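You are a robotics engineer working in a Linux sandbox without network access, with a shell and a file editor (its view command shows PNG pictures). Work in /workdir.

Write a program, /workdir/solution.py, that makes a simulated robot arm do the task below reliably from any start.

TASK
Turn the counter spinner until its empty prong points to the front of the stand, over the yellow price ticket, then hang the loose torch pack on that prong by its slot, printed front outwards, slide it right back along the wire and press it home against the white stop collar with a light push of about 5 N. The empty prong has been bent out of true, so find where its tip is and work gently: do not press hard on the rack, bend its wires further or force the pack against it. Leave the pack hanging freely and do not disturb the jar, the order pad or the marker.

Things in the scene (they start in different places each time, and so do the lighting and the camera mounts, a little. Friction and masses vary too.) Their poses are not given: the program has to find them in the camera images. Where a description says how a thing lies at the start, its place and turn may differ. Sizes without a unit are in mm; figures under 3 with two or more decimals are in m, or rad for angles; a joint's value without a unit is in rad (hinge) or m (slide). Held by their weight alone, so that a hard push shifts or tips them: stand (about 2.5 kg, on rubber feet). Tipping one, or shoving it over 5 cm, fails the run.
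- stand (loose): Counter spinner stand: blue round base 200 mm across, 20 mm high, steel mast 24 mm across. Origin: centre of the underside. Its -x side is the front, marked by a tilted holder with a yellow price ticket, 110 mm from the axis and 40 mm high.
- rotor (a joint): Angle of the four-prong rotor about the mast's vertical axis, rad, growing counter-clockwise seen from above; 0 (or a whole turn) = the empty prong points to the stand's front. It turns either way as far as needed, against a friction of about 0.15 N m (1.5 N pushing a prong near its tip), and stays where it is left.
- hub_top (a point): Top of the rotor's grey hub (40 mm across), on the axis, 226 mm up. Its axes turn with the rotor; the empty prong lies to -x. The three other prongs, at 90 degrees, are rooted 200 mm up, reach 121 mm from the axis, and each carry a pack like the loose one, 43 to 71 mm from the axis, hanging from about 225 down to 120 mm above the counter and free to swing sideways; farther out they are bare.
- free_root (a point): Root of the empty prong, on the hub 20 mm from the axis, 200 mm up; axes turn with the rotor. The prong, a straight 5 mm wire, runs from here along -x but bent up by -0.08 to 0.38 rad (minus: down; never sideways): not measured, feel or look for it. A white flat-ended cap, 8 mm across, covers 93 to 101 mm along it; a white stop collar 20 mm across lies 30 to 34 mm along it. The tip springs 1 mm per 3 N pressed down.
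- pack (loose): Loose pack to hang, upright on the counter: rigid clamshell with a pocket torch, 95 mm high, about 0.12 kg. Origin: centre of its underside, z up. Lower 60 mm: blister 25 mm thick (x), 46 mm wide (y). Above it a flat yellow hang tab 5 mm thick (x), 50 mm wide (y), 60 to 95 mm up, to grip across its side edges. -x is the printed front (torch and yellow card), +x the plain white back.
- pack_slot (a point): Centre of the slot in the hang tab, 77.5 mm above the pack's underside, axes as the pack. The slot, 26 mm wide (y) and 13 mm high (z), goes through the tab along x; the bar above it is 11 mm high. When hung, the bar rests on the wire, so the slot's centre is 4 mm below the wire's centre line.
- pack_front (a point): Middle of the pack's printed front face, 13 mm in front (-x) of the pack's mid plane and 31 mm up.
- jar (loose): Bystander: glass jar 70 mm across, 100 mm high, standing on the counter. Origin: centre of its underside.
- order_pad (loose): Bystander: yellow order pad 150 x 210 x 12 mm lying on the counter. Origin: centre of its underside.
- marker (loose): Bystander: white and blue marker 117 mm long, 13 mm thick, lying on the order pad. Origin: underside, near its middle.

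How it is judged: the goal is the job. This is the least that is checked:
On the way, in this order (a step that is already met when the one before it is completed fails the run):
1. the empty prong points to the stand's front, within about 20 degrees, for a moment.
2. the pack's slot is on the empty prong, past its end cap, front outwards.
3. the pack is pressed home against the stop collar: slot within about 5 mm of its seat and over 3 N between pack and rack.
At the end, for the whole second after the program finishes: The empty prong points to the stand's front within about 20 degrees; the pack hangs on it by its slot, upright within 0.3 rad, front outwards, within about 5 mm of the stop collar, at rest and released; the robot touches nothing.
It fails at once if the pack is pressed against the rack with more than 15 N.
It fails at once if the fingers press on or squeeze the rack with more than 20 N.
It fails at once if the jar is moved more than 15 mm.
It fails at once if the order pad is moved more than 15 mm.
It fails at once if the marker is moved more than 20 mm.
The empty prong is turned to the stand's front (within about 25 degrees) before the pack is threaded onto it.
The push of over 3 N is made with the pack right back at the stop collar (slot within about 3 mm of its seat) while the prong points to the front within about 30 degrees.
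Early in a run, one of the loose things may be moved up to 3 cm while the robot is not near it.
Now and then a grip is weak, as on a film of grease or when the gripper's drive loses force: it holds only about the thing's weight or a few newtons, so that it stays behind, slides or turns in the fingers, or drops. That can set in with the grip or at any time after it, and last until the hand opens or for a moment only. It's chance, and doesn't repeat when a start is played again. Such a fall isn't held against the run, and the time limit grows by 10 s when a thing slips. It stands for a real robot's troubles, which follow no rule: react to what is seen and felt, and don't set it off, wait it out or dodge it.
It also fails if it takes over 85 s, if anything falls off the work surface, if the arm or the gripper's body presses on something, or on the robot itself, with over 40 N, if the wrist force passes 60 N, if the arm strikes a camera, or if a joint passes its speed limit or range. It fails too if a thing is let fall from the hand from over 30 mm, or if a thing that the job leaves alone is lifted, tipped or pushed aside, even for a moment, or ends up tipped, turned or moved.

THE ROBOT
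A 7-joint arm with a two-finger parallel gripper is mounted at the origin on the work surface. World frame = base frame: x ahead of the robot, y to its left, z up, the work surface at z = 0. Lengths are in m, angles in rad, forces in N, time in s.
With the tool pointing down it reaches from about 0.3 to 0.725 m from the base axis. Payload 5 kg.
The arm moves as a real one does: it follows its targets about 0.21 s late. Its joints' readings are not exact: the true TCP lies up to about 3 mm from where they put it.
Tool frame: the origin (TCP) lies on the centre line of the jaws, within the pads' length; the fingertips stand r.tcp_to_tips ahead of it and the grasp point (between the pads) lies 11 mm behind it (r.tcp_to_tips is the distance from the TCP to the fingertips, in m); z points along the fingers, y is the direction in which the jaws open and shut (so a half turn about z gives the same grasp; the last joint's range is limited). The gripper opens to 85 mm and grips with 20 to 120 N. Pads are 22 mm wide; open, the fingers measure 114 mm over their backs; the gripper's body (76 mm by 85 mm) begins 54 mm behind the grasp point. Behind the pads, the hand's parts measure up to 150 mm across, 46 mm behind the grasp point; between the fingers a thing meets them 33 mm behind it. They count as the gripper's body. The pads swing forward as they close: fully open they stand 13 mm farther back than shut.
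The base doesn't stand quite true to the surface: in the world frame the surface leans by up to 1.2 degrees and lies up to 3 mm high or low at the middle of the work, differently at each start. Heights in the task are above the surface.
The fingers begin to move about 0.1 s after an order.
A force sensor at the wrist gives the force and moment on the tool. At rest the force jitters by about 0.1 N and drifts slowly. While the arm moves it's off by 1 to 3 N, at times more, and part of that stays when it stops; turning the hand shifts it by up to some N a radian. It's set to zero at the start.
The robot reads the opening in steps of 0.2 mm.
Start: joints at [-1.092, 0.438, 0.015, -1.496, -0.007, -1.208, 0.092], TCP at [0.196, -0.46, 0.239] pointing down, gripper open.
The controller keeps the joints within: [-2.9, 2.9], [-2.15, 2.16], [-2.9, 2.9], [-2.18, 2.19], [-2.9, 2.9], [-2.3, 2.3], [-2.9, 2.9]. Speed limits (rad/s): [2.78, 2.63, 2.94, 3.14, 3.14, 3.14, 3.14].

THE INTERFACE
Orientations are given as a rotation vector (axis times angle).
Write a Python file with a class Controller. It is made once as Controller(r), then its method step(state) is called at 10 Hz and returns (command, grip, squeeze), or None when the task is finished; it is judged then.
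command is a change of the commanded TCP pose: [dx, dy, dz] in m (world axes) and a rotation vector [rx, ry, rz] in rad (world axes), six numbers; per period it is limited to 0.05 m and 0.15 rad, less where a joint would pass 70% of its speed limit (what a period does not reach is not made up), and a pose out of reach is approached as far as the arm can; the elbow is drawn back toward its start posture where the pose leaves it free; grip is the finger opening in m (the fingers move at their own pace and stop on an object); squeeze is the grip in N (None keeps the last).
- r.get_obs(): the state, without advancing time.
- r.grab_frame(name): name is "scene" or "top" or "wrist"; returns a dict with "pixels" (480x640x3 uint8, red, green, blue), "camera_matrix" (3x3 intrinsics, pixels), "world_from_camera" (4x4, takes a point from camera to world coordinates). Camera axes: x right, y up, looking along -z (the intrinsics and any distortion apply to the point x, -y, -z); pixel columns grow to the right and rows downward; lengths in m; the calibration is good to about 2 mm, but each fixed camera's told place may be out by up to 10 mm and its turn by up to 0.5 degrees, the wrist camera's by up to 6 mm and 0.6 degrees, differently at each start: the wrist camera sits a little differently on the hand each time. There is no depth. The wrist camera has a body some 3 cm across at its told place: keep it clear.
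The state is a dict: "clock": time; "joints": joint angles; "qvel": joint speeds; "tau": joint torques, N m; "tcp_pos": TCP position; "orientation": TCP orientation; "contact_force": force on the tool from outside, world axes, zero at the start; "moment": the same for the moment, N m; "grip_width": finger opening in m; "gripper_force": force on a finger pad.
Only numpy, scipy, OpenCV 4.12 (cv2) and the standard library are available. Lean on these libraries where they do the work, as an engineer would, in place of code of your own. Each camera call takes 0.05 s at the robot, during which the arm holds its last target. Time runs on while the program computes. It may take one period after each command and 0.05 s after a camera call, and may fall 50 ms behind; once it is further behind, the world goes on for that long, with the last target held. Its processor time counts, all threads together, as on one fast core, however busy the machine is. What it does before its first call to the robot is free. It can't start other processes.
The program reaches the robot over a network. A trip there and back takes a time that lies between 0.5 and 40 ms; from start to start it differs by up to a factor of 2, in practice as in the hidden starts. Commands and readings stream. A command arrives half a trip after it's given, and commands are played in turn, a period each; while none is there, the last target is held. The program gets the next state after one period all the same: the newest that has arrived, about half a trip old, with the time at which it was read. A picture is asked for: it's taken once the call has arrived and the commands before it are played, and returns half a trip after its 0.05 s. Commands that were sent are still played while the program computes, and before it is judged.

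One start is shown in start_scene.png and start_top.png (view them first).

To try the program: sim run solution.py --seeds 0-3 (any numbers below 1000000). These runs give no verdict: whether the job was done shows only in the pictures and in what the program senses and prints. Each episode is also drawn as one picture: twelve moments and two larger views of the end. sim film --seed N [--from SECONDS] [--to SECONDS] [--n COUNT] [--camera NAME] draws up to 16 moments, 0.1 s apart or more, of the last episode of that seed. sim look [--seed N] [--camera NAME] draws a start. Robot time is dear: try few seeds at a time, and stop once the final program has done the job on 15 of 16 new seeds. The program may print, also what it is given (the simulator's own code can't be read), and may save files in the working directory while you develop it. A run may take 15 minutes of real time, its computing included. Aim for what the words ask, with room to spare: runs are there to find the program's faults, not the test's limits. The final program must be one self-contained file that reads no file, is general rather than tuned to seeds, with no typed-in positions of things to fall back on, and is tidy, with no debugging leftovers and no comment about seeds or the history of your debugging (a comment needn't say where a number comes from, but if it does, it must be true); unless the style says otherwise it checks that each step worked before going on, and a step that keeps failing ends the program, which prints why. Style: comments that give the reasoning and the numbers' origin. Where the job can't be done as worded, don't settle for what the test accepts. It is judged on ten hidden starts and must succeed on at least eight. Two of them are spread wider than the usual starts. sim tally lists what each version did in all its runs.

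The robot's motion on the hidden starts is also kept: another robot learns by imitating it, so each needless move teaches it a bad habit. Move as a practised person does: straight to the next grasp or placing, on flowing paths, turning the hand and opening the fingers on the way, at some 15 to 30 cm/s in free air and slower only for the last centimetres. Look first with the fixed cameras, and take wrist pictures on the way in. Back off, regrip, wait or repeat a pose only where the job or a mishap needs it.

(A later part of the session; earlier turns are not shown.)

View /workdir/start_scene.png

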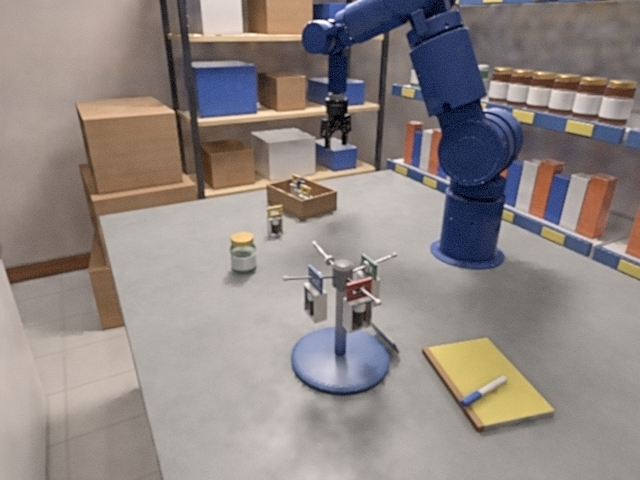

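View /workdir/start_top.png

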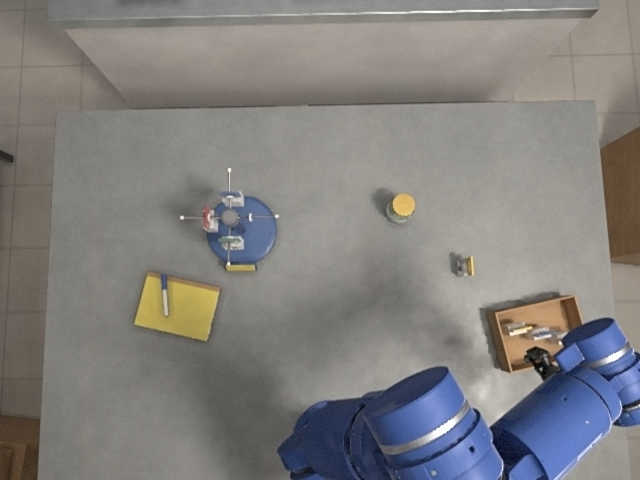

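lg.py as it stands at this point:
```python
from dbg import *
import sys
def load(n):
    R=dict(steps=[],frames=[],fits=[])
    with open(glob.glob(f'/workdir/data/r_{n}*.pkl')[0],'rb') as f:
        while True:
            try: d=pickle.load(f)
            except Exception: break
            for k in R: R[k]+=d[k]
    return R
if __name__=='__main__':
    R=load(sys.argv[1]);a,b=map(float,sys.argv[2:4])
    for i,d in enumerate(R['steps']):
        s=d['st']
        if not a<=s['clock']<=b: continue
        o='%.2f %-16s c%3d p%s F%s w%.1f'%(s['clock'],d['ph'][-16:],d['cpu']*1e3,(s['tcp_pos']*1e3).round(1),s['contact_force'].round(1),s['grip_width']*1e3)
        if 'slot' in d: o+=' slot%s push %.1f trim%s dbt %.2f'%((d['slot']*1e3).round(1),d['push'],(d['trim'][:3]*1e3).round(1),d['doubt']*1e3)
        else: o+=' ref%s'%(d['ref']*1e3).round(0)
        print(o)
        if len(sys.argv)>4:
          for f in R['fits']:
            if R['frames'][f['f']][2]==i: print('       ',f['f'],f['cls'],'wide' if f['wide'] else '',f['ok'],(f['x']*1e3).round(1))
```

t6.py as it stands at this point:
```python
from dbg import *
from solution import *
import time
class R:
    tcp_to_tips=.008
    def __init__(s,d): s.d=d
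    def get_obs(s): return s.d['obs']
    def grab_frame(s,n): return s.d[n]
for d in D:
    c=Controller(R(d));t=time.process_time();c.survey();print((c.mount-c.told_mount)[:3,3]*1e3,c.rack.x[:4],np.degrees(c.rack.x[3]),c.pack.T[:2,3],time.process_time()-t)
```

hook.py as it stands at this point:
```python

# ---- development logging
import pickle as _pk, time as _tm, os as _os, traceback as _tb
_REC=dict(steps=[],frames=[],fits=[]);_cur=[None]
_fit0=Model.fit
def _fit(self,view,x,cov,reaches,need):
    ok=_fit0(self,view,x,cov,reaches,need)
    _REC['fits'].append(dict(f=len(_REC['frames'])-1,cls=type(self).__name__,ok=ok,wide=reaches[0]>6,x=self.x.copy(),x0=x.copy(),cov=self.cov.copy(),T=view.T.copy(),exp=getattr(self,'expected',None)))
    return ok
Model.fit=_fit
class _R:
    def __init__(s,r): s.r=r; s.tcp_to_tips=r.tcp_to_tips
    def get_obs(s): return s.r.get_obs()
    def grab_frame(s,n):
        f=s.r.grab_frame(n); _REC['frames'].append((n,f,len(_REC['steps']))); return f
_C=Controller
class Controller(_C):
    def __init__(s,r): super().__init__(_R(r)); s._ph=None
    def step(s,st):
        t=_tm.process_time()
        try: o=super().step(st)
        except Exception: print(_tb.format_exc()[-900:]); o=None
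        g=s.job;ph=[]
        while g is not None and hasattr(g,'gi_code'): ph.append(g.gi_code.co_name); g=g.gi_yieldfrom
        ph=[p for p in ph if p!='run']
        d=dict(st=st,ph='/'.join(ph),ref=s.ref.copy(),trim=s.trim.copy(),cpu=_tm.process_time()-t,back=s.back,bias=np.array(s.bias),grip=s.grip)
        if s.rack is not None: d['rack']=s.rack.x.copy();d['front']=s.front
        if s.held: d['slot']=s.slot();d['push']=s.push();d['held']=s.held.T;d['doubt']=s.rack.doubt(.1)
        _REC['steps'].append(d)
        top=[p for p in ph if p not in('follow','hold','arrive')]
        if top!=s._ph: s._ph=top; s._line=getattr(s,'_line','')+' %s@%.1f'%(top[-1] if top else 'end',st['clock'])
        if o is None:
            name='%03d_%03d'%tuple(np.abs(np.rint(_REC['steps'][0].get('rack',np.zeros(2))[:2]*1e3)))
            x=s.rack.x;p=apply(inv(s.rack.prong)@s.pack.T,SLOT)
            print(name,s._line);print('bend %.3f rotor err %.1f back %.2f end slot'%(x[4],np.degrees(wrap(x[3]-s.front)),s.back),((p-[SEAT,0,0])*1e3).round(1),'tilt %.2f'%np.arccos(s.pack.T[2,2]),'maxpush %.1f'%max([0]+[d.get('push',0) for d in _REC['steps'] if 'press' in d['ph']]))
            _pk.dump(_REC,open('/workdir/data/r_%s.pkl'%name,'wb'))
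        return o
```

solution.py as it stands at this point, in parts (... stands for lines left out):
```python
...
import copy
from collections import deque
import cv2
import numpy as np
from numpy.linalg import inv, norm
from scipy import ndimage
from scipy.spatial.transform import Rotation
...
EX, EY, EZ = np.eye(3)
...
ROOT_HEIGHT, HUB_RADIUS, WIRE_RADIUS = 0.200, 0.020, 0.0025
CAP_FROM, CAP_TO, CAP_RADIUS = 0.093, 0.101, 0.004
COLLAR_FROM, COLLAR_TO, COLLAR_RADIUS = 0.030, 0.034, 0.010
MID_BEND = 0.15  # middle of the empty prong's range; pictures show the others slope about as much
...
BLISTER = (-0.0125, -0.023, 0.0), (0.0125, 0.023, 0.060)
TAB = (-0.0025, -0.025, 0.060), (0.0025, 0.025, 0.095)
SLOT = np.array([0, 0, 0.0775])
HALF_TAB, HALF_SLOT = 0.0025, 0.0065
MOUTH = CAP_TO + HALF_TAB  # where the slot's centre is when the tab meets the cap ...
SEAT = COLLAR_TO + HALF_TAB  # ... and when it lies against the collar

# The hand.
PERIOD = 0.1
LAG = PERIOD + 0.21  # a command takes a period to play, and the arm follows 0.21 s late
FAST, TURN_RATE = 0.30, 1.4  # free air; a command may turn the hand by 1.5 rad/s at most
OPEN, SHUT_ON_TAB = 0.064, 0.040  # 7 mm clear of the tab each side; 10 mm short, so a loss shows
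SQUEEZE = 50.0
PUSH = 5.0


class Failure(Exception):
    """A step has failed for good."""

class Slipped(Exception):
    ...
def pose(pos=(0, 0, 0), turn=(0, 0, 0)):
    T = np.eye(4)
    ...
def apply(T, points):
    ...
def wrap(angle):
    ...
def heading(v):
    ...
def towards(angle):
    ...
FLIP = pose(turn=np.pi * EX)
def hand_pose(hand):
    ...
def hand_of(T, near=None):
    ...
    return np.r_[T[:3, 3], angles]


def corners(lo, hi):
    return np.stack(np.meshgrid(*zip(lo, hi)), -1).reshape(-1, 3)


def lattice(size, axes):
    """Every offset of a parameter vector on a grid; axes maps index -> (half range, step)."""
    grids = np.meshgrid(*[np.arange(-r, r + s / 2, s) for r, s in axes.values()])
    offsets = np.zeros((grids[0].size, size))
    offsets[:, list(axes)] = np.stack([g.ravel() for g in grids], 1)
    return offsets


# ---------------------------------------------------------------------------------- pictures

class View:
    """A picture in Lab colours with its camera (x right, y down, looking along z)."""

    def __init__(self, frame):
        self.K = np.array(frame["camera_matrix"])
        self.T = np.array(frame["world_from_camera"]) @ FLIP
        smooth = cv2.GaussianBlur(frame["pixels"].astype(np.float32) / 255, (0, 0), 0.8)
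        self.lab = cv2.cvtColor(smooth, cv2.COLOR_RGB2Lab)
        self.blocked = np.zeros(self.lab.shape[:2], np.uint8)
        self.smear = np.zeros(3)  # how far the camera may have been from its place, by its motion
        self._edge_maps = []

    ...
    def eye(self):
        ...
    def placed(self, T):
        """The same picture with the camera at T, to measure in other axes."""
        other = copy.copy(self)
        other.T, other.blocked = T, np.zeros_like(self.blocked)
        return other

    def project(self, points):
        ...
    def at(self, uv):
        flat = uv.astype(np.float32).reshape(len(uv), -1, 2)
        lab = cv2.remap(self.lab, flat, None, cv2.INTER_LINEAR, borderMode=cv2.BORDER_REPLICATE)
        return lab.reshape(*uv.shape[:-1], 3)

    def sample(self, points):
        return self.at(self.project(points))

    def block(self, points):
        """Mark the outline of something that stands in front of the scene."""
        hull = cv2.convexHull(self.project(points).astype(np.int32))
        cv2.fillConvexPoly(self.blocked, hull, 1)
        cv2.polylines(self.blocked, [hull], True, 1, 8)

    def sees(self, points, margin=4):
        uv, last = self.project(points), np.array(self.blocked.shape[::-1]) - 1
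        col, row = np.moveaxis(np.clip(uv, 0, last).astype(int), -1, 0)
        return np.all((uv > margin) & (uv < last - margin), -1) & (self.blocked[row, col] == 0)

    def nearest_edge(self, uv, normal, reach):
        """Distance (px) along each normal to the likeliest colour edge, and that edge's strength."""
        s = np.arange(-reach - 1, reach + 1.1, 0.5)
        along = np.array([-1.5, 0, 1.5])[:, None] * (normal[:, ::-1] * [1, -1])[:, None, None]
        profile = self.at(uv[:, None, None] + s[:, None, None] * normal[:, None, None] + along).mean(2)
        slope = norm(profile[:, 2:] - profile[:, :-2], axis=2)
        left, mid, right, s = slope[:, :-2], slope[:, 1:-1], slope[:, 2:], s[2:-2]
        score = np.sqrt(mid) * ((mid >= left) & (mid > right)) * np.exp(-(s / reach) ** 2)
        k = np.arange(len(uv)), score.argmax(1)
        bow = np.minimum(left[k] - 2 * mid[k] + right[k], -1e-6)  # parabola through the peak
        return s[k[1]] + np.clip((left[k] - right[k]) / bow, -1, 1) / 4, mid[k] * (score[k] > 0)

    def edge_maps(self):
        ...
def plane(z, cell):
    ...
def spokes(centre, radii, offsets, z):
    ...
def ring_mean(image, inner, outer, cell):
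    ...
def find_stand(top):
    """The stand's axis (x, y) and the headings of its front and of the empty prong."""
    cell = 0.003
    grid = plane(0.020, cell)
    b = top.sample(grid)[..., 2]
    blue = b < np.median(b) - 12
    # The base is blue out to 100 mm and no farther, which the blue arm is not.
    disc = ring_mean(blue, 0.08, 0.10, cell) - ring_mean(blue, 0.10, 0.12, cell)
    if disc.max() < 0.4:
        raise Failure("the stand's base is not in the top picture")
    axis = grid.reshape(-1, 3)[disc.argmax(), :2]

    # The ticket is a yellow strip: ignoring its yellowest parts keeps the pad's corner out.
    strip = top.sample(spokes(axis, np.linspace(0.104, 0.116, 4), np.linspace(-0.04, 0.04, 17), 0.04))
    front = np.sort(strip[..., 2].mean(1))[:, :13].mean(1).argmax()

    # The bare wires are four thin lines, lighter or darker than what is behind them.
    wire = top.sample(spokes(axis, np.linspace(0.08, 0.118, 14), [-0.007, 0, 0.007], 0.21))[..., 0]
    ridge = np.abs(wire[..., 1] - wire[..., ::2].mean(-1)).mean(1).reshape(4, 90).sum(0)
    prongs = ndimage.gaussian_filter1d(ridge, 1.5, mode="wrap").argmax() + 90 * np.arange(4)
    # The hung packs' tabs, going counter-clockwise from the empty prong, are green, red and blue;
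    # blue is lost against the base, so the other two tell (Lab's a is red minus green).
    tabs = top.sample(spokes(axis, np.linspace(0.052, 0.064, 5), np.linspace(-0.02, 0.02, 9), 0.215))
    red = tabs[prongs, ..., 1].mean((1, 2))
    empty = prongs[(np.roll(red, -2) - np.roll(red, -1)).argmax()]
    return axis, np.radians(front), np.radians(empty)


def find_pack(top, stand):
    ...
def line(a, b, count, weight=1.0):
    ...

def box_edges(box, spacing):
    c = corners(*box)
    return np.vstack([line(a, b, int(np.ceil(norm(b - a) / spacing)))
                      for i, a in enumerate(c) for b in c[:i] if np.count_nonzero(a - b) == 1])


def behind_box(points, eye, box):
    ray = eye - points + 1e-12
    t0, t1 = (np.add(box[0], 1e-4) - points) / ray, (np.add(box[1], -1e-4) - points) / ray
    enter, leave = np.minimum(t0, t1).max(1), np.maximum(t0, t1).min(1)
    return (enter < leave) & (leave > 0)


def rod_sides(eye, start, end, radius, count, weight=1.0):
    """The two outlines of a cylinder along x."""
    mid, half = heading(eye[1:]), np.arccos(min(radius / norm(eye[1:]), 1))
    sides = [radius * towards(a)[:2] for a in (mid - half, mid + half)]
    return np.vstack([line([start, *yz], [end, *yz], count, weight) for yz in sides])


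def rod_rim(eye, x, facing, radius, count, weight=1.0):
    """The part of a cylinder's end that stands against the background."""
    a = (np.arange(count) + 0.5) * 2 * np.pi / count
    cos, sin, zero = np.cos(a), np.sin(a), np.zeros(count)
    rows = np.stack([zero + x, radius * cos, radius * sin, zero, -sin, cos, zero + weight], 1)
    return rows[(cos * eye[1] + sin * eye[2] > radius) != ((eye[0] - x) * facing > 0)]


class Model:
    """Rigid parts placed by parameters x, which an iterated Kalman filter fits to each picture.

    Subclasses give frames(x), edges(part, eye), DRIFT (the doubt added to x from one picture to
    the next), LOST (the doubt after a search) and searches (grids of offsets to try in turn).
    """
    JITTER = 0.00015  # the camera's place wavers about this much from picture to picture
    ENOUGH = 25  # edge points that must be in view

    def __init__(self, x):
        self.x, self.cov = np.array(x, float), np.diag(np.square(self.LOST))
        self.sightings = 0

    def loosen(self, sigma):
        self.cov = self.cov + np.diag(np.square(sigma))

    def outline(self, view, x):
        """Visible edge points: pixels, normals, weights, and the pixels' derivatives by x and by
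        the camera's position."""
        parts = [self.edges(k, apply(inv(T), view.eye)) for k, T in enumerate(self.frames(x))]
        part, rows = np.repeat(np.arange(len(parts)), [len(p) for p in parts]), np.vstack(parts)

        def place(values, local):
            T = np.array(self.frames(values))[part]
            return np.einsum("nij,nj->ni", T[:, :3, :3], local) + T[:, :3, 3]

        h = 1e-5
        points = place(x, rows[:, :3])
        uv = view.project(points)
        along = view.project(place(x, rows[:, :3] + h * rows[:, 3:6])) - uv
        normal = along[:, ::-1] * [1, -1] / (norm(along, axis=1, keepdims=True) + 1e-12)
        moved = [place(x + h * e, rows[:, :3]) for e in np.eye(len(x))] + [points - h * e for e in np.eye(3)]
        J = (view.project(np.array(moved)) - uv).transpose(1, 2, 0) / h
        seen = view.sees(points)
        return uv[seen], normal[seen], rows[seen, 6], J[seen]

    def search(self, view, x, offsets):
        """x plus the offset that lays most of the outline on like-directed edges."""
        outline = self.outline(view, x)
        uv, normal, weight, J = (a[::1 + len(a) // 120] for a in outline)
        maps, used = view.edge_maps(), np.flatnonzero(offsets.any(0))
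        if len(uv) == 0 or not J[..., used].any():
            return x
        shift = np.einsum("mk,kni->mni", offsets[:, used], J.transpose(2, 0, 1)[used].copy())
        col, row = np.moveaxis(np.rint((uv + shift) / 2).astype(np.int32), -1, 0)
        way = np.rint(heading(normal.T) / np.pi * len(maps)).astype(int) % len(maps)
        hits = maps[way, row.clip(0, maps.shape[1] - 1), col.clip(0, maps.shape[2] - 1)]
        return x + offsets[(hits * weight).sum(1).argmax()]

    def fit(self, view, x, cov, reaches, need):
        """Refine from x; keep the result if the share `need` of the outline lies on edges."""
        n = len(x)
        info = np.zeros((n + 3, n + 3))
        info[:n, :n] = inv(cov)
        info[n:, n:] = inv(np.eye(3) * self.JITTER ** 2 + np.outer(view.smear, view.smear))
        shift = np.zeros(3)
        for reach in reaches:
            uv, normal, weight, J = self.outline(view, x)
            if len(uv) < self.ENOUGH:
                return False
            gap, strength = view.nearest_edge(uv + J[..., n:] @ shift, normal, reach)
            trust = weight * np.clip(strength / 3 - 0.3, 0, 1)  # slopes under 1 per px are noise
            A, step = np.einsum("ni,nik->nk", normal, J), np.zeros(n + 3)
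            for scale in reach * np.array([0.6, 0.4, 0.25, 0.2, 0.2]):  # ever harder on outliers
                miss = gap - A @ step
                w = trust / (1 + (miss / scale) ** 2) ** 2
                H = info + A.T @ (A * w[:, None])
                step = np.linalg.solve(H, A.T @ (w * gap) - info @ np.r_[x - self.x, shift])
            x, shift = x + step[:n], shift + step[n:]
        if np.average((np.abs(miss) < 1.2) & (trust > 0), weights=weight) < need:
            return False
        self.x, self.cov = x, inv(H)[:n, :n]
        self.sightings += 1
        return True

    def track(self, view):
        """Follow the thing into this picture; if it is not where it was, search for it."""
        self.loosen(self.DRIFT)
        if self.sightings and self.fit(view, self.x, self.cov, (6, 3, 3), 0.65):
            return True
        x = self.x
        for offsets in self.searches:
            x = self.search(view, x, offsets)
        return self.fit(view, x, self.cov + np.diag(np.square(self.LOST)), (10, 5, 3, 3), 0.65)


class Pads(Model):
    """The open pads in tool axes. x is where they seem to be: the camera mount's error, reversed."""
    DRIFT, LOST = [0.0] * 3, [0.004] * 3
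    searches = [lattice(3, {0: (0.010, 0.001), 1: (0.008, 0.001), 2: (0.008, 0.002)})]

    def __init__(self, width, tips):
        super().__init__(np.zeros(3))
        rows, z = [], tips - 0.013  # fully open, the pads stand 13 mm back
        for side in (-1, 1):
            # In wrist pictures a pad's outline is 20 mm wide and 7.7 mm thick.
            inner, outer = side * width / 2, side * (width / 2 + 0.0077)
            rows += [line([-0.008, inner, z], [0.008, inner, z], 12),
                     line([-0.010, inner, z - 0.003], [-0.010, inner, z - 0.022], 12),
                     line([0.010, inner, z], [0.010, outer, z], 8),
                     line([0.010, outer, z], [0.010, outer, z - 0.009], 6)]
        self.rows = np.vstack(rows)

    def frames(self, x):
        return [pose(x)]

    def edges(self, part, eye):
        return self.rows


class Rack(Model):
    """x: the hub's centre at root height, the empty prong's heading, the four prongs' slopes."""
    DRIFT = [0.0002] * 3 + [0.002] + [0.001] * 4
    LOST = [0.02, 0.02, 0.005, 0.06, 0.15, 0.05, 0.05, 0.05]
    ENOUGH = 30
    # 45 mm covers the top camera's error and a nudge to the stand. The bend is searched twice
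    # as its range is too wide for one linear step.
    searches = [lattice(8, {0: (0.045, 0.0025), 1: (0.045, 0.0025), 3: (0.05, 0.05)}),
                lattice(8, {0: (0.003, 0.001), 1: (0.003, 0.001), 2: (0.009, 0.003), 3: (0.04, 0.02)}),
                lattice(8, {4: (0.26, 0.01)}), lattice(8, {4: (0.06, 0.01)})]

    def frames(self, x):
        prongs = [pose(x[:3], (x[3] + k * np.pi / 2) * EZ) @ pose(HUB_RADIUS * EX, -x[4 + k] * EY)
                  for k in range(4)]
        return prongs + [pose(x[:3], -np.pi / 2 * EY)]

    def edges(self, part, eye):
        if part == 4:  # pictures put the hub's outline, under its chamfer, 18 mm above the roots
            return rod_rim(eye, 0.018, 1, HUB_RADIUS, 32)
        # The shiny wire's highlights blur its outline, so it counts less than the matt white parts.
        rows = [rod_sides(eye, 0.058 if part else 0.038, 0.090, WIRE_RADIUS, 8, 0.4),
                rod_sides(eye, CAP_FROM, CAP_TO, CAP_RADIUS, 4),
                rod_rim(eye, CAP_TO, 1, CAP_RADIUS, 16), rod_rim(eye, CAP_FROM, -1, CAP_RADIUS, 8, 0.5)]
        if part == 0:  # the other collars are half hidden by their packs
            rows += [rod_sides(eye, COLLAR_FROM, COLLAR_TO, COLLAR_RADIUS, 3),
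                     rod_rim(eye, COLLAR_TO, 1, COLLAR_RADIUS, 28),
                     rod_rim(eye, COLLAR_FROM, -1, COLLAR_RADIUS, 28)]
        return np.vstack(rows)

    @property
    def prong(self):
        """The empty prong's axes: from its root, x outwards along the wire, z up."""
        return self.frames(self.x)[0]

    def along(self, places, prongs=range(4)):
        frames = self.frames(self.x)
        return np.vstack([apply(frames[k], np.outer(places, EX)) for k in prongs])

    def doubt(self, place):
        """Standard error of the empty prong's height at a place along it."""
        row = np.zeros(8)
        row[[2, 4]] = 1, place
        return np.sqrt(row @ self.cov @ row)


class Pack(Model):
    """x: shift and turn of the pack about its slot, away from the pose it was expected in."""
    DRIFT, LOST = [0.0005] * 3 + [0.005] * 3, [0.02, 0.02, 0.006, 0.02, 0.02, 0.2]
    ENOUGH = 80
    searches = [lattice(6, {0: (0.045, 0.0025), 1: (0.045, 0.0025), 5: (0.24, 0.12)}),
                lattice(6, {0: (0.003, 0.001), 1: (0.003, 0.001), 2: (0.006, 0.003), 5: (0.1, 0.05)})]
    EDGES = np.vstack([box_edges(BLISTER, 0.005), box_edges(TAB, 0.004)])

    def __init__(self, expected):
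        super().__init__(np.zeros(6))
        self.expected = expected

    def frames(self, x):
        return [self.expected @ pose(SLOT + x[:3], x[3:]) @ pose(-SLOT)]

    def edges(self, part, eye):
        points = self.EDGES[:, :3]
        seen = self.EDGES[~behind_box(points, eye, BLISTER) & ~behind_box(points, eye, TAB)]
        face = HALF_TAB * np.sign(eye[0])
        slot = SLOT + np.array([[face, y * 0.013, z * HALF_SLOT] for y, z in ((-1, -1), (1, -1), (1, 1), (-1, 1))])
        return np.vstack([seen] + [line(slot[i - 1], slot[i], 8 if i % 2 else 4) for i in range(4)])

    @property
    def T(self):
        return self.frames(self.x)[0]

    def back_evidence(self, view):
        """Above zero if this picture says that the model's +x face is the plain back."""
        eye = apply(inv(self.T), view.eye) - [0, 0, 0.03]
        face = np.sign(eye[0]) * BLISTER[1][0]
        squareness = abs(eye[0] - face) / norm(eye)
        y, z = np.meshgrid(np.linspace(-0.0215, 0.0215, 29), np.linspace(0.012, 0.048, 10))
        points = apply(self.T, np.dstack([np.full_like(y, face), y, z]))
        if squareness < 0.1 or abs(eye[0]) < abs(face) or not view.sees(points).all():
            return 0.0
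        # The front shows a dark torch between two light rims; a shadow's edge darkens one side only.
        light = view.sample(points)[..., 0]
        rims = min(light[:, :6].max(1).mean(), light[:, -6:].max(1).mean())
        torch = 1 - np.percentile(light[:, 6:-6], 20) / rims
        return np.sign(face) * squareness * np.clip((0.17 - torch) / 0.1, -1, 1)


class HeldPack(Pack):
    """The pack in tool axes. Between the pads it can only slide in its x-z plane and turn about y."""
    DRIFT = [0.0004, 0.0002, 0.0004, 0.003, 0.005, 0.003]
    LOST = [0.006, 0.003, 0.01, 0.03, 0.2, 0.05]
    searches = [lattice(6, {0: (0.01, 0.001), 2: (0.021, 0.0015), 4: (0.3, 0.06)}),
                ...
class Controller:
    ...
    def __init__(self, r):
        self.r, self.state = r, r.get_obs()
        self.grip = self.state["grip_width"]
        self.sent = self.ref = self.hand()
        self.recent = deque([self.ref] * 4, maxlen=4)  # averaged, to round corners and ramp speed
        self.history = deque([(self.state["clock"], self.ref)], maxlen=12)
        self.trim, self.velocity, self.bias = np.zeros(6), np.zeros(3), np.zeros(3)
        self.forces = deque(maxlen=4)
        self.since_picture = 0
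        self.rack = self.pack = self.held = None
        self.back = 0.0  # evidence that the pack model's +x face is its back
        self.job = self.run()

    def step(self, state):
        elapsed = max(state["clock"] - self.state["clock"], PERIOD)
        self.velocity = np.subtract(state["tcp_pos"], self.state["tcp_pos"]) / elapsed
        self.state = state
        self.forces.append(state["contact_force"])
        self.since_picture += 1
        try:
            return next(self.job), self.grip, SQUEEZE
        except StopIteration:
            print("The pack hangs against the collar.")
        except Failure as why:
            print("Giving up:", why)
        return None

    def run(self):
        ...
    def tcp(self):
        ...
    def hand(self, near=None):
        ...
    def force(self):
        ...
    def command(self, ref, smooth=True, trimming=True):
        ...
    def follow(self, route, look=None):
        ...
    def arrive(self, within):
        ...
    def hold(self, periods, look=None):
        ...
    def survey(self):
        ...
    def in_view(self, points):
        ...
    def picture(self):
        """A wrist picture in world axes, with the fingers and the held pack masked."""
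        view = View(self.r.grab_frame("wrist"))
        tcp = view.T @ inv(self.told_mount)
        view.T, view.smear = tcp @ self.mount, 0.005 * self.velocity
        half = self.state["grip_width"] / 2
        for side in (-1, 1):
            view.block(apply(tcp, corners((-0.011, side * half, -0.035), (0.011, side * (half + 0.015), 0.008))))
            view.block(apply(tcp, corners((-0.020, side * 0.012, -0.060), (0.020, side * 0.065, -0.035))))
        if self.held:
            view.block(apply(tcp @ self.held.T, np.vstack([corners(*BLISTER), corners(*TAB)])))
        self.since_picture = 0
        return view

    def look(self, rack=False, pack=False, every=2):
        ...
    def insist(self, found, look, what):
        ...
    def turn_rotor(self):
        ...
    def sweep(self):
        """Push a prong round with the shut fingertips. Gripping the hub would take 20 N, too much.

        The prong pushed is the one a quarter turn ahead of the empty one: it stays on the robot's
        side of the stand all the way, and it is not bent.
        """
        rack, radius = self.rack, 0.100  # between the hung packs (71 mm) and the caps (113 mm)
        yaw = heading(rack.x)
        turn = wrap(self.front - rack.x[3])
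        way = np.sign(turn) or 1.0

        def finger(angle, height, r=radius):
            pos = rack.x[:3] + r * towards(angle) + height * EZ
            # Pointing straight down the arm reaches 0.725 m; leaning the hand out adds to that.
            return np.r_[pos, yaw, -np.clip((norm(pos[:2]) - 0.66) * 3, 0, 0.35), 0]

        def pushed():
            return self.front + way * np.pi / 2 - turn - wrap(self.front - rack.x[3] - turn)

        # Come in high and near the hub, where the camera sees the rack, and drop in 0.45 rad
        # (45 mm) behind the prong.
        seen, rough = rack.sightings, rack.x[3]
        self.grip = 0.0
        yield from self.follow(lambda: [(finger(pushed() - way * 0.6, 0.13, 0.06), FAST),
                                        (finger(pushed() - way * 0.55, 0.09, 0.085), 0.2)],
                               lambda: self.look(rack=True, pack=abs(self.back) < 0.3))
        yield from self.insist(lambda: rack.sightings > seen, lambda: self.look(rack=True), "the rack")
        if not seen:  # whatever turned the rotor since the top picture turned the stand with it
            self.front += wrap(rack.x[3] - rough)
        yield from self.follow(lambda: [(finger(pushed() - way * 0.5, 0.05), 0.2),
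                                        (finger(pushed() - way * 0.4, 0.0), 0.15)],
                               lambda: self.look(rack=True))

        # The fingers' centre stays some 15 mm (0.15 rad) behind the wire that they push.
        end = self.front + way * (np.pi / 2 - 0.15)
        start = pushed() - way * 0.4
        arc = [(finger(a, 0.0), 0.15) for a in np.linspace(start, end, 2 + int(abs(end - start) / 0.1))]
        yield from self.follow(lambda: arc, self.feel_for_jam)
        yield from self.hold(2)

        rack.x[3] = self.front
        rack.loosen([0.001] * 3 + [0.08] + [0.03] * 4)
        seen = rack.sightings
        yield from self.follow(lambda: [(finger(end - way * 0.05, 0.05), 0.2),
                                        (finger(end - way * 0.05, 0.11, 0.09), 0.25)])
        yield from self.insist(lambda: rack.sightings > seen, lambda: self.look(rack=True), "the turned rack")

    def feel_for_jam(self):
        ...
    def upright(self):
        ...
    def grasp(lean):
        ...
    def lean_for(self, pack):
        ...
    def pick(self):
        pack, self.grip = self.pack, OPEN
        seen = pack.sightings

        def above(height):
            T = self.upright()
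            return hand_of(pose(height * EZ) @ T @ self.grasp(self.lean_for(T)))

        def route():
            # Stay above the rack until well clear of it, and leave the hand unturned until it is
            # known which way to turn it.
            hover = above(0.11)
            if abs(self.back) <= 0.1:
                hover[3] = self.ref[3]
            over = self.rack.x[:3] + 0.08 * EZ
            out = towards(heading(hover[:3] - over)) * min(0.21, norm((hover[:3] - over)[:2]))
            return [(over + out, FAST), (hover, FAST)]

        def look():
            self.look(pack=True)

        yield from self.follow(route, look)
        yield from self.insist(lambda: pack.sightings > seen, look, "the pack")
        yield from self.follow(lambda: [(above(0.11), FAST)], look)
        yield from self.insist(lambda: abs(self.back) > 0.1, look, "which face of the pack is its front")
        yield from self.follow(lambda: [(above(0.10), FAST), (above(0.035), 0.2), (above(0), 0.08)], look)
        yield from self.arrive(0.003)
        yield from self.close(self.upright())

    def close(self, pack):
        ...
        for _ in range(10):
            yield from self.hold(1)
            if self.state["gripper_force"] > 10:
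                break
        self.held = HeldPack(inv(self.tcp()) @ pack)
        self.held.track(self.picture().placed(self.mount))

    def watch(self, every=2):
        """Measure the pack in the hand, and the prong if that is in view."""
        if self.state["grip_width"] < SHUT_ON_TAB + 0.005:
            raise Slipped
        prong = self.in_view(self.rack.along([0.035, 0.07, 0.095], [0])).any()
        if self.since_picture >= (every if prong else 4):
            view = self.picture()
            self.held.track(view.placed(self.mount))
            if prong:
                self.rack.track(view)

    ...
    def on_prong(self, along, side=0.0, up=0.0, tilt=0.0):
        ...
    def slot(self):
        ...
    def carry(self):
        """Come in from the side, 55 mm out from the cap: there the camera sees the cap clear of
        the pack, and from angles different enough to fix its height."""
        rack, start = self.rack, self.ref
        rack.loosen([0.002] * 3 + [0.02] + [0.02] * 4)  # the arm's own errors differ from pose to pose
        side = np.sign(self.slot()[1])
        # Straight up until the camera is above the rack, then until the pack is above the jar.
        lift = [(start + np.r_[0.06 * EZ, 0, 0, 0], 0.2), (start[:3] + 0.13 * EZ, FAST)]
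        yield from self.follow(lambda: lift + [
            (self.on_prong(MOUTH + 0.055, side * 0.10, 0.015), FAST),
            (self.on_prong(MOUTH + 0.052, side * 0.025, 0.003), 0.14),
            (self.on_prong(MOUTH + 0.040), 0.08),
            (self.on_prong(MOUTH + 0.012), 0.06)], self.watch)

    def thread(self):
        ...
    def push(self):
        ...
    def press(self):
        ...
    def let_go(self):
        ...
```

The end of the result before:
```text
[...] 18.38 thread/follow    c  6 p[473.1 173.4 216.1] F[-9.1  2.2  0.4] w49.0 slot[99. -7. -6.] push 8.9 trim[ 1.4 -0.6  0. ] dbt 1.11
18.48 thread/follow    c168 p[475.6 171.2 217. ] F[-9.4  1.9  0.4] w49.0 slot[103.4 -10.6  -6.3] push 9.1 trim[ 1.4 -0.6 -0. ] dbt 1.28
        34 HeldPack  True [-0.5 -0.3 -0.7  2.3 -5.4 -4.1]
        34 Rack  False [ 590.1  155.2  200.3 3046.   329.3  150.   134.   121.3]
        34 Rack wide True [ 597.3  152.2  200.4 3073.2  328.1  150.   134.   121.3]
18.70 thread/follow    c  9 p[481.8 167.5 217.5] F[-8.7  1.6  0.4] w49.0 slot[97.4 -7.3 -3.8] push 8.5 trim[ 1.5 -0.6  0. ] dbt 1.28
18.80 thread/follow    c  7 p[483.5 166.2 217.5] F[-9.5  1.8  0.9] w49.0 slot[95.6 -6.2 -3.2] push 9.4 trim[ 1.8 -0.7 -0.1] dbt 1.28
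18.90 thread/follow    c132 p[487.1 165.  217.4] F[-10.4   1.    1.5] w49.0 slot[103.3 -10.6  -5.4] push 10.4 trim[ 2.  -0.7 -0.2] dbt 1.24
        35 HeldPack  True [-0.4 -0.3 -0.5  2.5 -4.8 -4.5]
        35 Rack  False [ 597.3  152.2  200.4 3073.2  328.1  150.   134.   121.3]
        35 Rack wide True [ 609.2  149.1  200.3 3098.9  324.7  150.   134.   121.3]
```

```bash
cd /workdir; export OPENBLAS_NUM_THREADS=1; cat > show.py <<'E'
from lg import *
import solution as S
def overlay(R,i,z=1,box=None,override=None):
    n,f,k=R['frames'][i];im=f['pixels'][...,::-1].copy();v=S.View(f)
    if box: im=im[box[1]:box[3],box[0]:box[2]]
    im=cv2.resize(im,None,fx=z,fy=z,interpolation=cv2.INTER_CUBIC)
    last={F['cls']:F for F in R['fits'] if F['f']==i}
    for F in last.values():
        if F['cls']=='Pads': continue
        m=S.Rack(F['x']) if F['cls']=='Rack' else S.Pack(F['exp']);v.T=F['T']
        for p in m.outline(v,F['x'])[0]-(box[:2] if box else 0): cv2.circle(im,tuple(np.int32(np.rint(((p+.5)*z-.5)*16))),14,(0,255,0) if F['ok'] else (0,0,255),-1,cv2.LINE_AA,4)
    cv2.putText(im,'%d %.1fs'%(i,R['steps'][min(k,len(R['steps'])-1)]['st']['clock']),(5,20),0,.6,(0,255,255),2)
    return im
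if __name__=='__main__':
    R=load(sys.argv[1]);sheet([overlay(R,int(i)) for i in sys.argv[2].split(',')],3)
E
python3 show.py 580 6,14,20,21,22,23,24,26,31
```

View /workdir/pics/a.png

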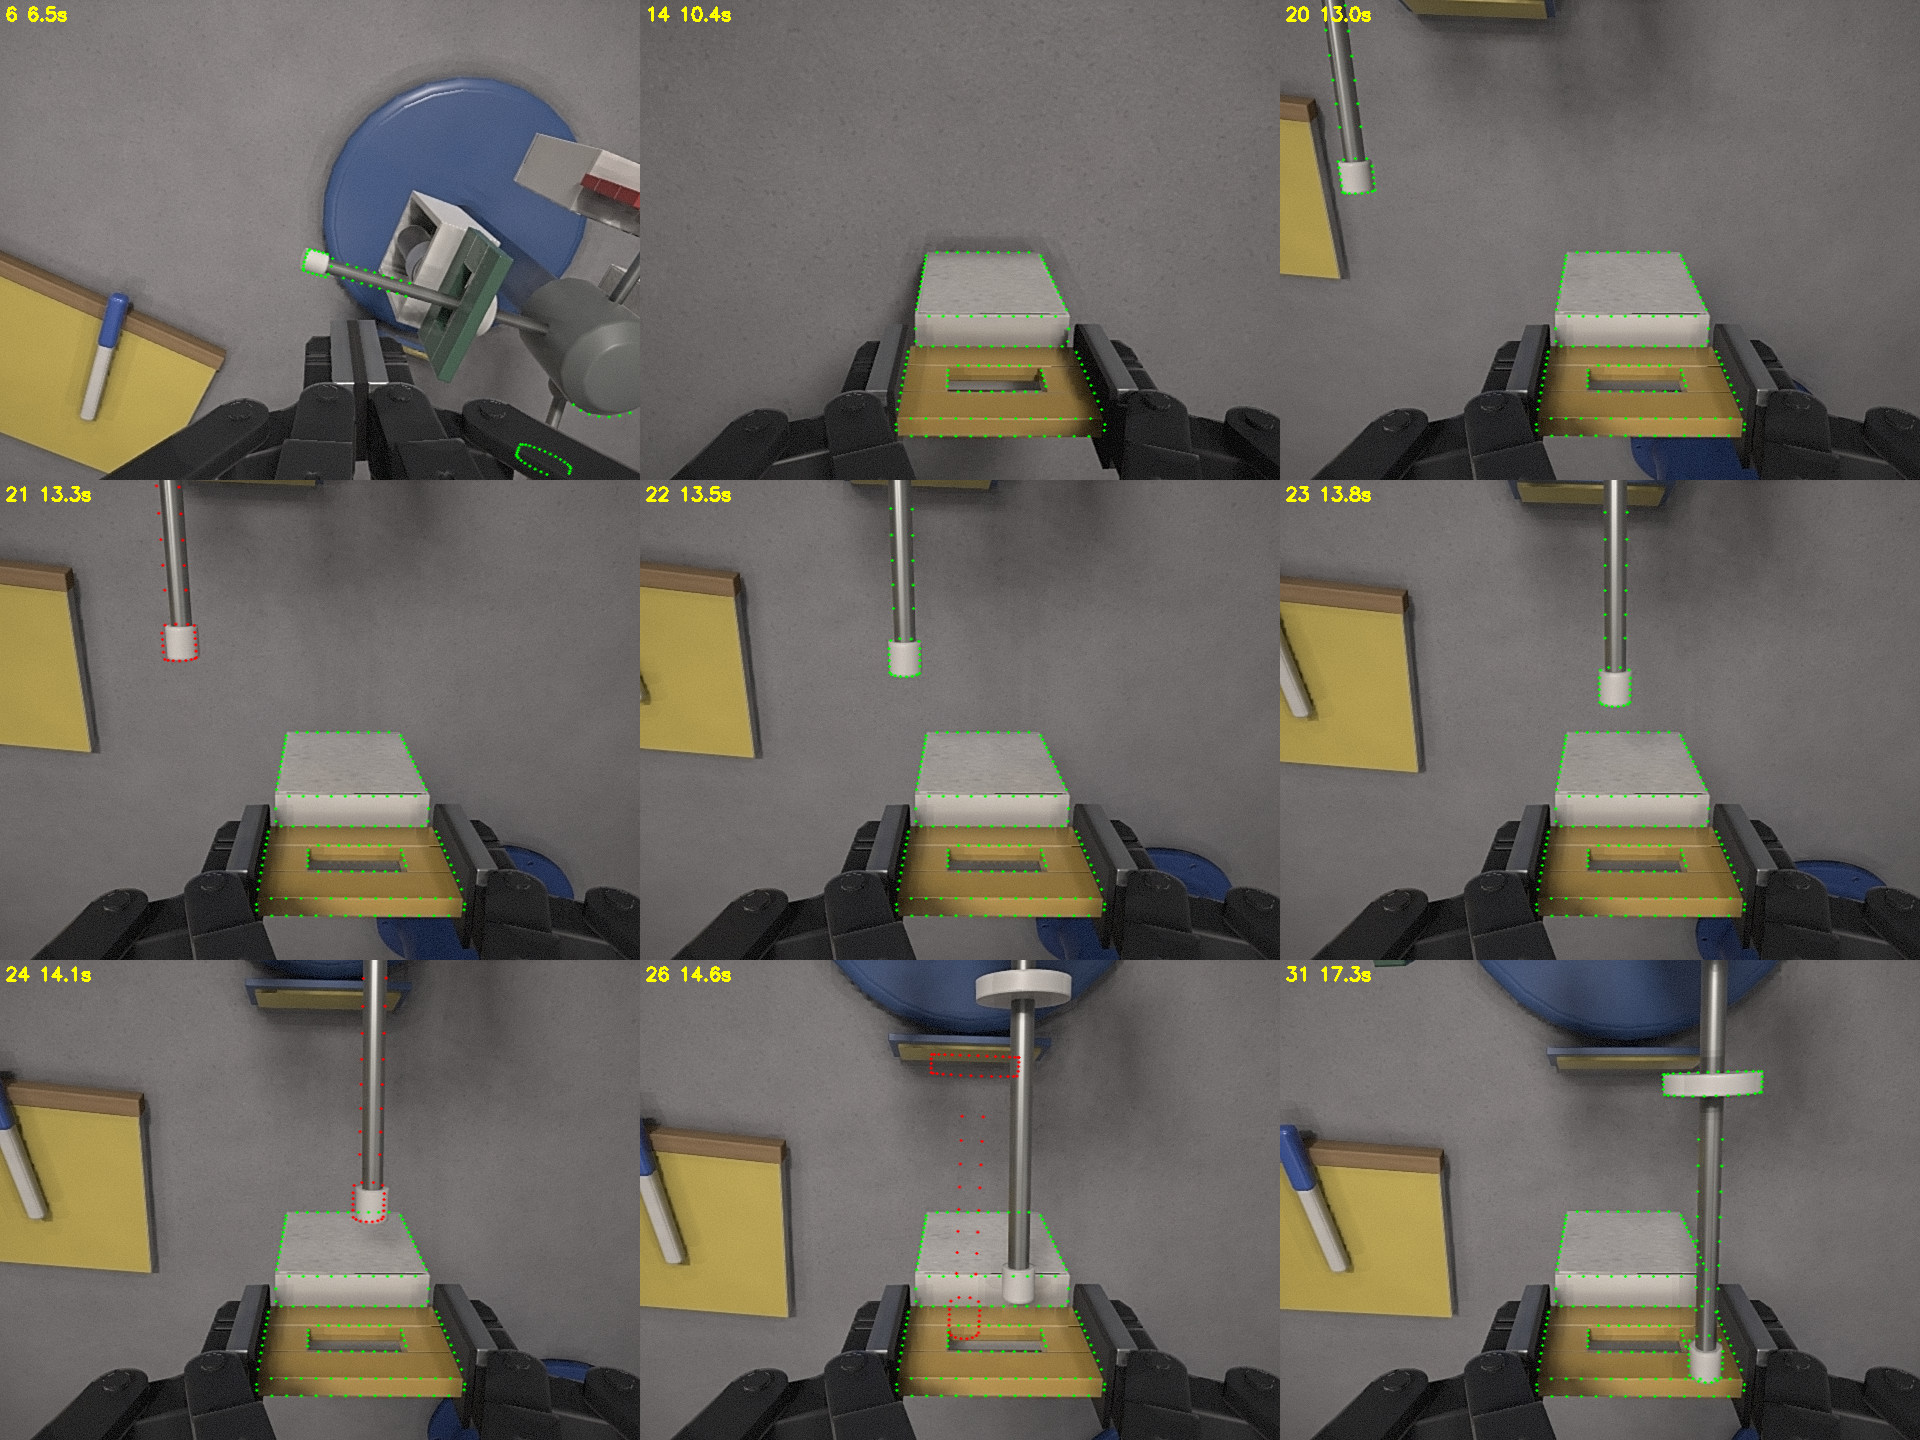

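```bash
cd /workdir; export OPENBLAS_NUM_THREADS=1; cat > ed.py <<'E'
import re
class Ed:
    def __init__(s,f='solution.py'): s.f=f; s.t=open(f).read()
    def rep(s,a,b):
        assert s.t.count(a)==1,(s.t.count(a),a); s.t=s.t.replace(a,b)
    def span(s,a,b,new):
        assert s.t.count(a)==1,(s.t.count(a),a); i=s.t.index(a); j=s.t.index(b,i+1) if b else len(s.t); s.t=s.t[:i]+new+s.t[j:]
    def save(s): open(s.f,'w').write(s.t)
E
cat > p1.py <<'E'
from ed import *
e=Ed()
e.span('def lattice(','# ------','''def behind_box(points, eye, box):
    ray = eye - points + 1e-12
    t0, t1 = (np.add(box[0], 1e-4) - points) / ray, (np.add(box[1], -1e-4) - points) / ray
    enter, leave = np.minimum(t0, t1).max(1), np.maximum(t0, t1).min(1)
    return (enter < leave) & (leave > 0) & (enter < 1)


''')
i=e.t.rindex('def behind_box');j=e.t.index('def rod_sides');e.t=e.t[:i]+e.t[j:]
e.rep('''        self.blocked = np.zeros(self.lab.shape[:2], np.uint8)
''','''        self.solids = []  # (inverse pose, box) of things that may hide others
        self.busy = np.zeros(self.lab.shape[:2], np.uint8)  # pixels near known edges, which would mislead
''')
e.rep("other.T, other.blocked = T, np.zeros_like(self.blocked)","other.T, other.solids, other.busy = T, [], np.zeros_like(self.busy)")
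e.span('    def block(self','    def nearest_edge','''    def sees(self, points, margin=4):
        uv, last = self.project(points), np.array(self.busy.shape[::-1]) - 1
        col, row = np.clip(uv, 0, last).astype(int).T
        seen = np.all((uv > margin) & (uv < last - margin), 1) & (self.busy[row, col] == 0)
        for T, box in self.solids:
            seen &= ~behind_box(apply(T, points), apply(T, self.eye), box)
        return seen

''')
e.rep("    # The hung packs' tabs, going counter-clockwise from","    # The hung packs' tabs, going clockwise from")
e.rep("np.roll(red, -2) - np.roll(red, -1)","np.roll(red, 2) - np.roll(red, 1)")
e.rep('''DRIFT (the doubt added to x from one picture to
    the next), LOST (the doubt after a search) and searches (grids of offsets to try in turn).''','''DRIFT (the doubt added to x from one picture to
    the next) and LOST (the doubt about a thing not yet seen, or no longer where it was).''')
e.rep("ENOUGH = 25  #","ENOUGH = 20  #")
e.rep("self.sightings = 0\n","self.sightings = self.misses = 0\n")
e.span('    def search(self','    def fit(self','''    def search(self, view, x, cov, pattern):
        """The likely x that lays most of the outline on like-directed edges.

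        The grid spans three sigmas of those few combinations of x that move the outline most;
        pattern gives for each the step (px) and the most steps to either side.
        """
        outline = self.outline(view, x)
        if len(outline[0]) < self.ENOUGH:
            return x
        uv, normal, weight, J = (a[::1 + len(a) // 100] for a in outline)
        J, root = J[..., :len(x)], np.linalg.cholesky(cov)
        _, pixels, ways = np.linalg.svd((J @ root).reshape(-1, len(x)) / len(uv) ** 0.5, full_matrices=False)
        counts = [min(int(3 * p / step), most) for p, (step, most) in zip(pixels, pattern)]
        axes = [np.arange(-n, n + 1) * step / (p + 1e-9) for n, p, (step, _) in zip(counts, pixels, pattern)]
        sigmas = np.stack([g.ravel() for g in np.meshgrid(*axes)], 1).astype(np.float32)
        basis = root @ ways[:len(axes)].T
        shift = np.einsum("mk,kin->imn", sigmas, np.ascontiguousarray((J @ basis).T, np.float32))
        col, row = ((uv.T[:, None].astype(np.float32) + shift) / 2 + 0.25).astype(np.int32)
        maps = view.edge_maps()
        way = np.rint(heading(normal.T) / np.pi * len(maps)).astype(int) % len(maps)
        hits = maps[way, row.clip(0, maps.shape[1] - 1), col.clip(0, maps.shape[2] - 1)]
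        score = np.average(hits, 1, weight) - 0.003 * (sigmas ** 2).sum(1)  # ties go to the likelier
        return x + basis @ sigmas[score.argmax()]

''')
e.span('    def track(self','class Pads','''    def track(self, view):
        """Follow the thing into this picture: near where it was, else within the doubt about it,
        else (having missed it before) anywhere it may have been moved to."""
        self.loosen(self.DRIFT)
        _, normal, _, J = self.outline(view, self.x)
        if len(normal) < self.ENOUGH and self.sightings:
            return False
        A = np.einsum("ni,nik->nk", normal, J[..., :-3])
        near = self.sightings and np.sqrt(((A @ self.cov) * A).sum(1).max()) < 4
        found = near and self.fit(view, self.x, self.cov, (6, 3, 3), 0.65)
        if not found:
            lost = self.misses >= self.PATIENCE and self.sightings
            x, cov = self.x, self.cov + np.diag(np.square(self.LOST)) * bool(lost)
            for pattern in (((4, 30), (4, 30), (8, 1)), ((2, 3), (2, 3), (3, 6), (3, 3))):
                x = self.search(view, x, cov, pattern)
            found = self.fit(view, x, cov, (8, 5, 3, 3), 0.65)
        self.misses = 0 if found else self.misses + 1
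        return found


''')
e.rep('''    ENOUGH = 20  # edge points that must be in view
''','''    ENOUGH = 20  # edge points that must be in view
    PATIENCE = 0  # misses in a row before what was known of it is given up
''')
e.span('    searches = [lattice(3','\n    def __init__','')
e.span('    ENOUGH = 30','\n    def frames','    PATIENCE = 3  # a view of one prong alone cannot place the rack afresh\n')
e.span('    searches = [lattice(6, {0: (0.045','    EDGES','')
e.span('    searches = [lattice(6, {0: (0.01,','\n\n# ---','')
e.rep('view.sees(points).all():\n            return 0.0','view.sees(points[::3, ::7].reshape(-1, 3)).all():\n            return 0.0')
e.span('''        half = self.state["grip_width"] / 2''','        self.since_picture = 0\n        return view','''        half = self.state["grip_width"] / 2
        for side in (-1, 1):  # each finger, and the links behind it
            view.solids += [(inv(tcp), ((-0.013, side * half, -0.035), (0.013, side * (half + 0.016), 0.010))),
                            (inv(tcp), ((-0.021, side * 0.012, -0.070), (0.021, side * 0.070, -0.030)))]
        if self.held:
            view.solids += [(inv(tcp @ self.held.T), box) for box in (BLISTER, TAB)]
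''')
e.rep('''            self.held.track(view.placed(self.mount))
            if prong:
''','''            close_up = view.placed(self.mount)
            self.held.track(close_up)
            if prong:
                uv, normal = self.held.outline(close_up, self.held.x)[:2]
                along = 10 * normal[:, ::-1] * [1, -1]
                cv2.polylines(view.busy, np.stack([uv - along, uv + along], 1).astype(np.int32), False, 1, 9)
''')
e.rep("np.pi / 2 - 0.15)","np.pi / 2 - 0.11)")
e.rep("stays some 15 mm (0.15 rad)","stays half a pad (0.11 rad)")
e.rep("SQUEEZE = 50.0","SOFT, FIRM = 20.0, 40.0")
e.rep("self.grip, SQUEEZE","self.grip, self.squeeze")
e.rep('''        self.grip = self.state["grip_width"]\n''','''        self.grip, self.squeeze = self.state["grip_width"], SOFT\n''')
e.span("        yield from self.close(self.upright())","    def watch(",'''        self.held = HeldPack(inv(self.tcp()) @ self.upright())
        # The pads swing forward as they shut and would press the pack onto the counter,
        # so the hand is already rising when they meet it, and squeezes softly at first.
        self.grip, self.squeeze = SHUT_ON_TAB, SOFT
        for _ in range(3):
            yield self.command(self.ref + np.r_[0.0015 * EZ, 0, 0, 0], smooth=False, trimming=False)
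        self.squeeze = FIRM

''')
e.rep("return hand_of(pose(height * EZ) @ T","return hand_of(pose((height - 0.001) * EZ) @ T")
e.rep('''            (self.on_prong(MOUTH + 0.040), 0.08),
            (self.on_prong(MOUTH + 0.012), 0.06)], self.watch)
''','''            (self.on_prong(MOUTH + 0.040), 0.08),
            (self.on_prong(MOUTH + 0.020), 0.06)], self.watch)
        yield from self.insist(lambda: rack.doubt(CAP_TO) < 0.0007 and not rack.misses, self.watch, "the tip")
''')
e.save()
h=Ed('hook.py')
h.span("        if o is None:","            x=s.rack.x","""        if len(_REC['steps'])==1: s._name='%03d_%03d'%tuple(np.abs(np.rint(_REC['steps'][0].get('rack',np.zeros(2))[:2]*1e3)));s._f=open('/workdir/data/r_%s.pkl'%s._name,'wb');s._n={k:0 for k in _REC};print(s._name)
        _pk.dump({k:v[s._n[k]:] for k,v in _REC.items()},s._f);s._f.flush();s._n={k:len(v) for k,v in _REC.items()}
        if o is None:
            name=''
""")
h.span("            _pk.dump(_REC,open","        return o","")
h.save()
E
python3 p1.py; cat > rp.py <<'E'
from show import *
import time
R=load(sys.argv[1]);rack=None;ims=[]
for i,(n,f,k) in enumerate(R['frames']):
    F=[x for x in R['fits'] if x['f']==i and x['cls']=='Rack']
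    if not F: continue
    d=R['steps'][k];v=S.View(f);v.T=F[0]['T']
    if rack is None: rack=S.Rack(R['steps'][0]['rack'])
    if i==6: rack.x[3]=d['front'];rack.loosen([0.001] * 3 + [0.08] + [0.03] * 4)
    if i==20: rack.loosen([0.002] * 3 + [0.02] + [0.02] * 4)
    if i==20 and len(sys.argv)>2: rack.x[4]=float(sys.argv[2]);rack.cov[4]=rack.cov[:,4]=0;rack.cov[4,4]=.15**2
    if i<20: v.busy[320:]=1
    else: v.busy[340:]=1
    t=time.process_time();ok=rack.track(v);print(i,ok,(rack.x*1e3).round(1),'tip',rack.along([.101],[0])*1e3,'%.2f'%(rack.doubt(.1)*1e3),'%.3f'%(time.process_time()-t))
    if i>=30: break
E
python3 t6.py; python3 rp.py 580; python3 rp.py 580 0.1 | tail -11
```

```text
[2.8711 4.5187 2.1886] [0.67   0.181  0.2    5.6374] 323.0 [ 0.4917 -0.296 ] 0.5427365770000001
[ 5.0731 -0.2757  0.685 ] [0.475  0.016  0.2    0.2967] 17.0 [ 0.4602 -0.2492] 0.32649038399999997
[-0.0123  0.2031  4.3289] [0.61   0.043  0.2    4.4157] 253.0 [ 0.6143 -0.1808] 0.2899998699999997
[ 3.4709 -1.5208  3.4586] [0.616  0.13   0.2    1.2566] 72.0 [ 0.6058 -0.1112] 0.276260041
[-3.1703 -0.861  -1.3673] [0.463  0.196  0.2    4.0492] 232.00000000000003 [ 0.4027 -0.1987] 0.27592906000000017
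[-0.6217  0.4136 -3.5087] [0.514  0.121  0.2    0.2967] 17.0 [ 0.4842 -0.167 ] 0.2916059500000001
[0.6017 2.0676 2.7004] [0.58   0.154  0.2    5.2011] 298.0 [ 0.6125 -0.1593] 0.30445239599999985
[ 0.6215 -1.3339  5.4662] [0.559  0.109  0.2    2.2515] 129.0 [ 0.5185 -0.1285] 0.2690357940000001
[2.1569 2.6535 2.859 ] [0.556  0.187  0.2    1.9024] 109.0 [ 0.5909 -0.2934] 0.3659343619999995
[ 0.7532 -1.8556  2.7341] [0.586  0.157  0.2    1.1694] 67.0 [ 0.5363 -0.3012] 0.3619241499999992
[ 4.0631  4.2471 -1.521 ] [ 0.625  -0.002   0.2     6.1959] 355.0 [ 0.5819 -0.221 ] 0.4152958939999998
[ 5.4697 -1.2044 -0.4521] [0.457  0.1    0.2    4.3459] 248.99999999999997 [ 0.3785 -0.2148] 0.29198250299999984
2 True [ 574.3  157.2  200.5 5200.1  303.2  150.   150.   140.5] tip [[628.8819  54.3856 230.629 ]] 1.48 0.148
3 True [ 574.5  156.8  200.9 5195.6  310.5  150.   149.5  132.1] tip [[628.4984  53.9179 231.7287]] 0.86 0.037
4 True [ 574.7  156.6  201.  5194.6  312.   150.   142.7  131.3] tip [[628.5009  53.7375 231.9705]] 0.69 0.038
5 True [ 574.7  156.6  201.1 5194.7  311.6  150.   143.9  131.1] tip [[628.5948  53.7342 232.0196]] 0.55 0.037
6 True [ 574.9  155.4  201.1 3045.3  312.1  150.   142.4  161.9] tip [[459.27   166.5508 232.0893]] 3.20 0.066
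20 True [ 574.4  156.9  201.2 3038.8  293.9  150.   142.4  167. ] tip [[458.3479 168.8967 230.501 ]] 2.05 0.073
21 True [ 574.9  156.8  201.5 3045.9  304.4  150.   142.5  165.1] tip [[459.0452 167.8919 231.7355]] 1.26 0.034
22 True [ 575.   156.9  201.3 3050.2  309.9  150.   142.5  164.8] tip [[459.2926 167.4697 232.1162]] 1.03 0.035
23 False [ 575.   156.9  201.3 3050.2  309.9  150.   142.5  164.8] tip [[459.2926 167.4697 232.1162]] 1.06 0.090
24 True [ 575.1  156.5  201.7 3047.3  303.   150.   142.5  164.7] tip [[459.2666 167.4773 231.8133]] 0.83 0.033
25 True [ 575.2  156.6  201.6 3048.5  304.9  150.   142.5  164.6] tip [[459.3179 167.3765 231.9181]] 0.51 0.034
26 True [ 575.1  156.7  200.9 3050.4  316.6  150.   142.4  164.8] tip [[459.6184 167.2206 232.3076]] 0.35 0.034
27 True [ 575.1  156.7  200.7 3052.2  319.1  150.   142.4  164.9] tip [[459.6444 167.0705 232.3596]] 0.34 0.035
28 True [ 575.1  156.7  200.6 3052.7  319.9  150.   142.3  164.9] tip [[459.6469 167.0299 232.3737]] 0.34 0.035
29 True [ 575.1  156.7  200.7 3053.3  319.3  150.   142.4  164.9] tip [[459.6302 166.9415 232.3592]] 0.37 0.035
30 True [ 575.1  156.7  200.7 3053.9  318.4  150.   142.4  164.9] tip [[459.6238 166.8784 232.2744]] 0.40 0.034
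20 True [ 575.5  154.5  200.9 3050.5  405.3  150.   142.6  158.7] tip [[463.174  164.7346 240.7598]] 2.42 0.109
21 False [ 575.5  154.5  200.9 3050.5  405.3  150.   142.6  158.7] tip [[463.174  164.7346 240.7598]] 2.43 0.094
22 False [ 575.5  154.5  200.9 3050.5  405.3  150.   142.6  158.7] tip [[463.174  164.7346 240.7598]] 2.44 0.064
23 False [ 575.5  154.5  200.9 3050.5  405.3  150.   142.6  158.7] tip [[463.174  164.7346 240.7598]] 2.45 0.065
24 True [ 571.7  156.9  199.9 3057.1  242.1  150.   142.5  159.1] tip [[454.0375 166.818  224.1002]] 2.45 0.080
25 True [ 575.2  156.8  202.1 3053.7  286.2  150.   142.6  158.8] tip [[458.7349 167.0471 230.605 ]] 1.01 0.066
26 True [ 575.   156.7  199.8 3052.8  323.3  150.   142.5  159. ] tip [[459.6448 166.974  231.8485]] 0.34 0.036
27 True [ 574.9  156.7  199.8 3052.7  324.   150.   142.5  159. ] tip [[459.6473 166.9842 231.9781]] 0.33 0.034
28 True [ 574.9  156.7  199.9 3052.7  323.9  150.   142.5  159. ] tip [[459.6388 166.9854 232.0595]] 0.35 0.035
29 True [ 574.9  156.7  200.1 3053.2  322.5  150.   142.5  159. ] tip [[459.5828 166.888  232.1016]] 0.38 0.033
30 True [ 575.   156.7  200.2 3053.7  321.2  150.   142.5  159. ] tip [[459.5701 166.8408 232.076 ]] 0.41 0.035
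```

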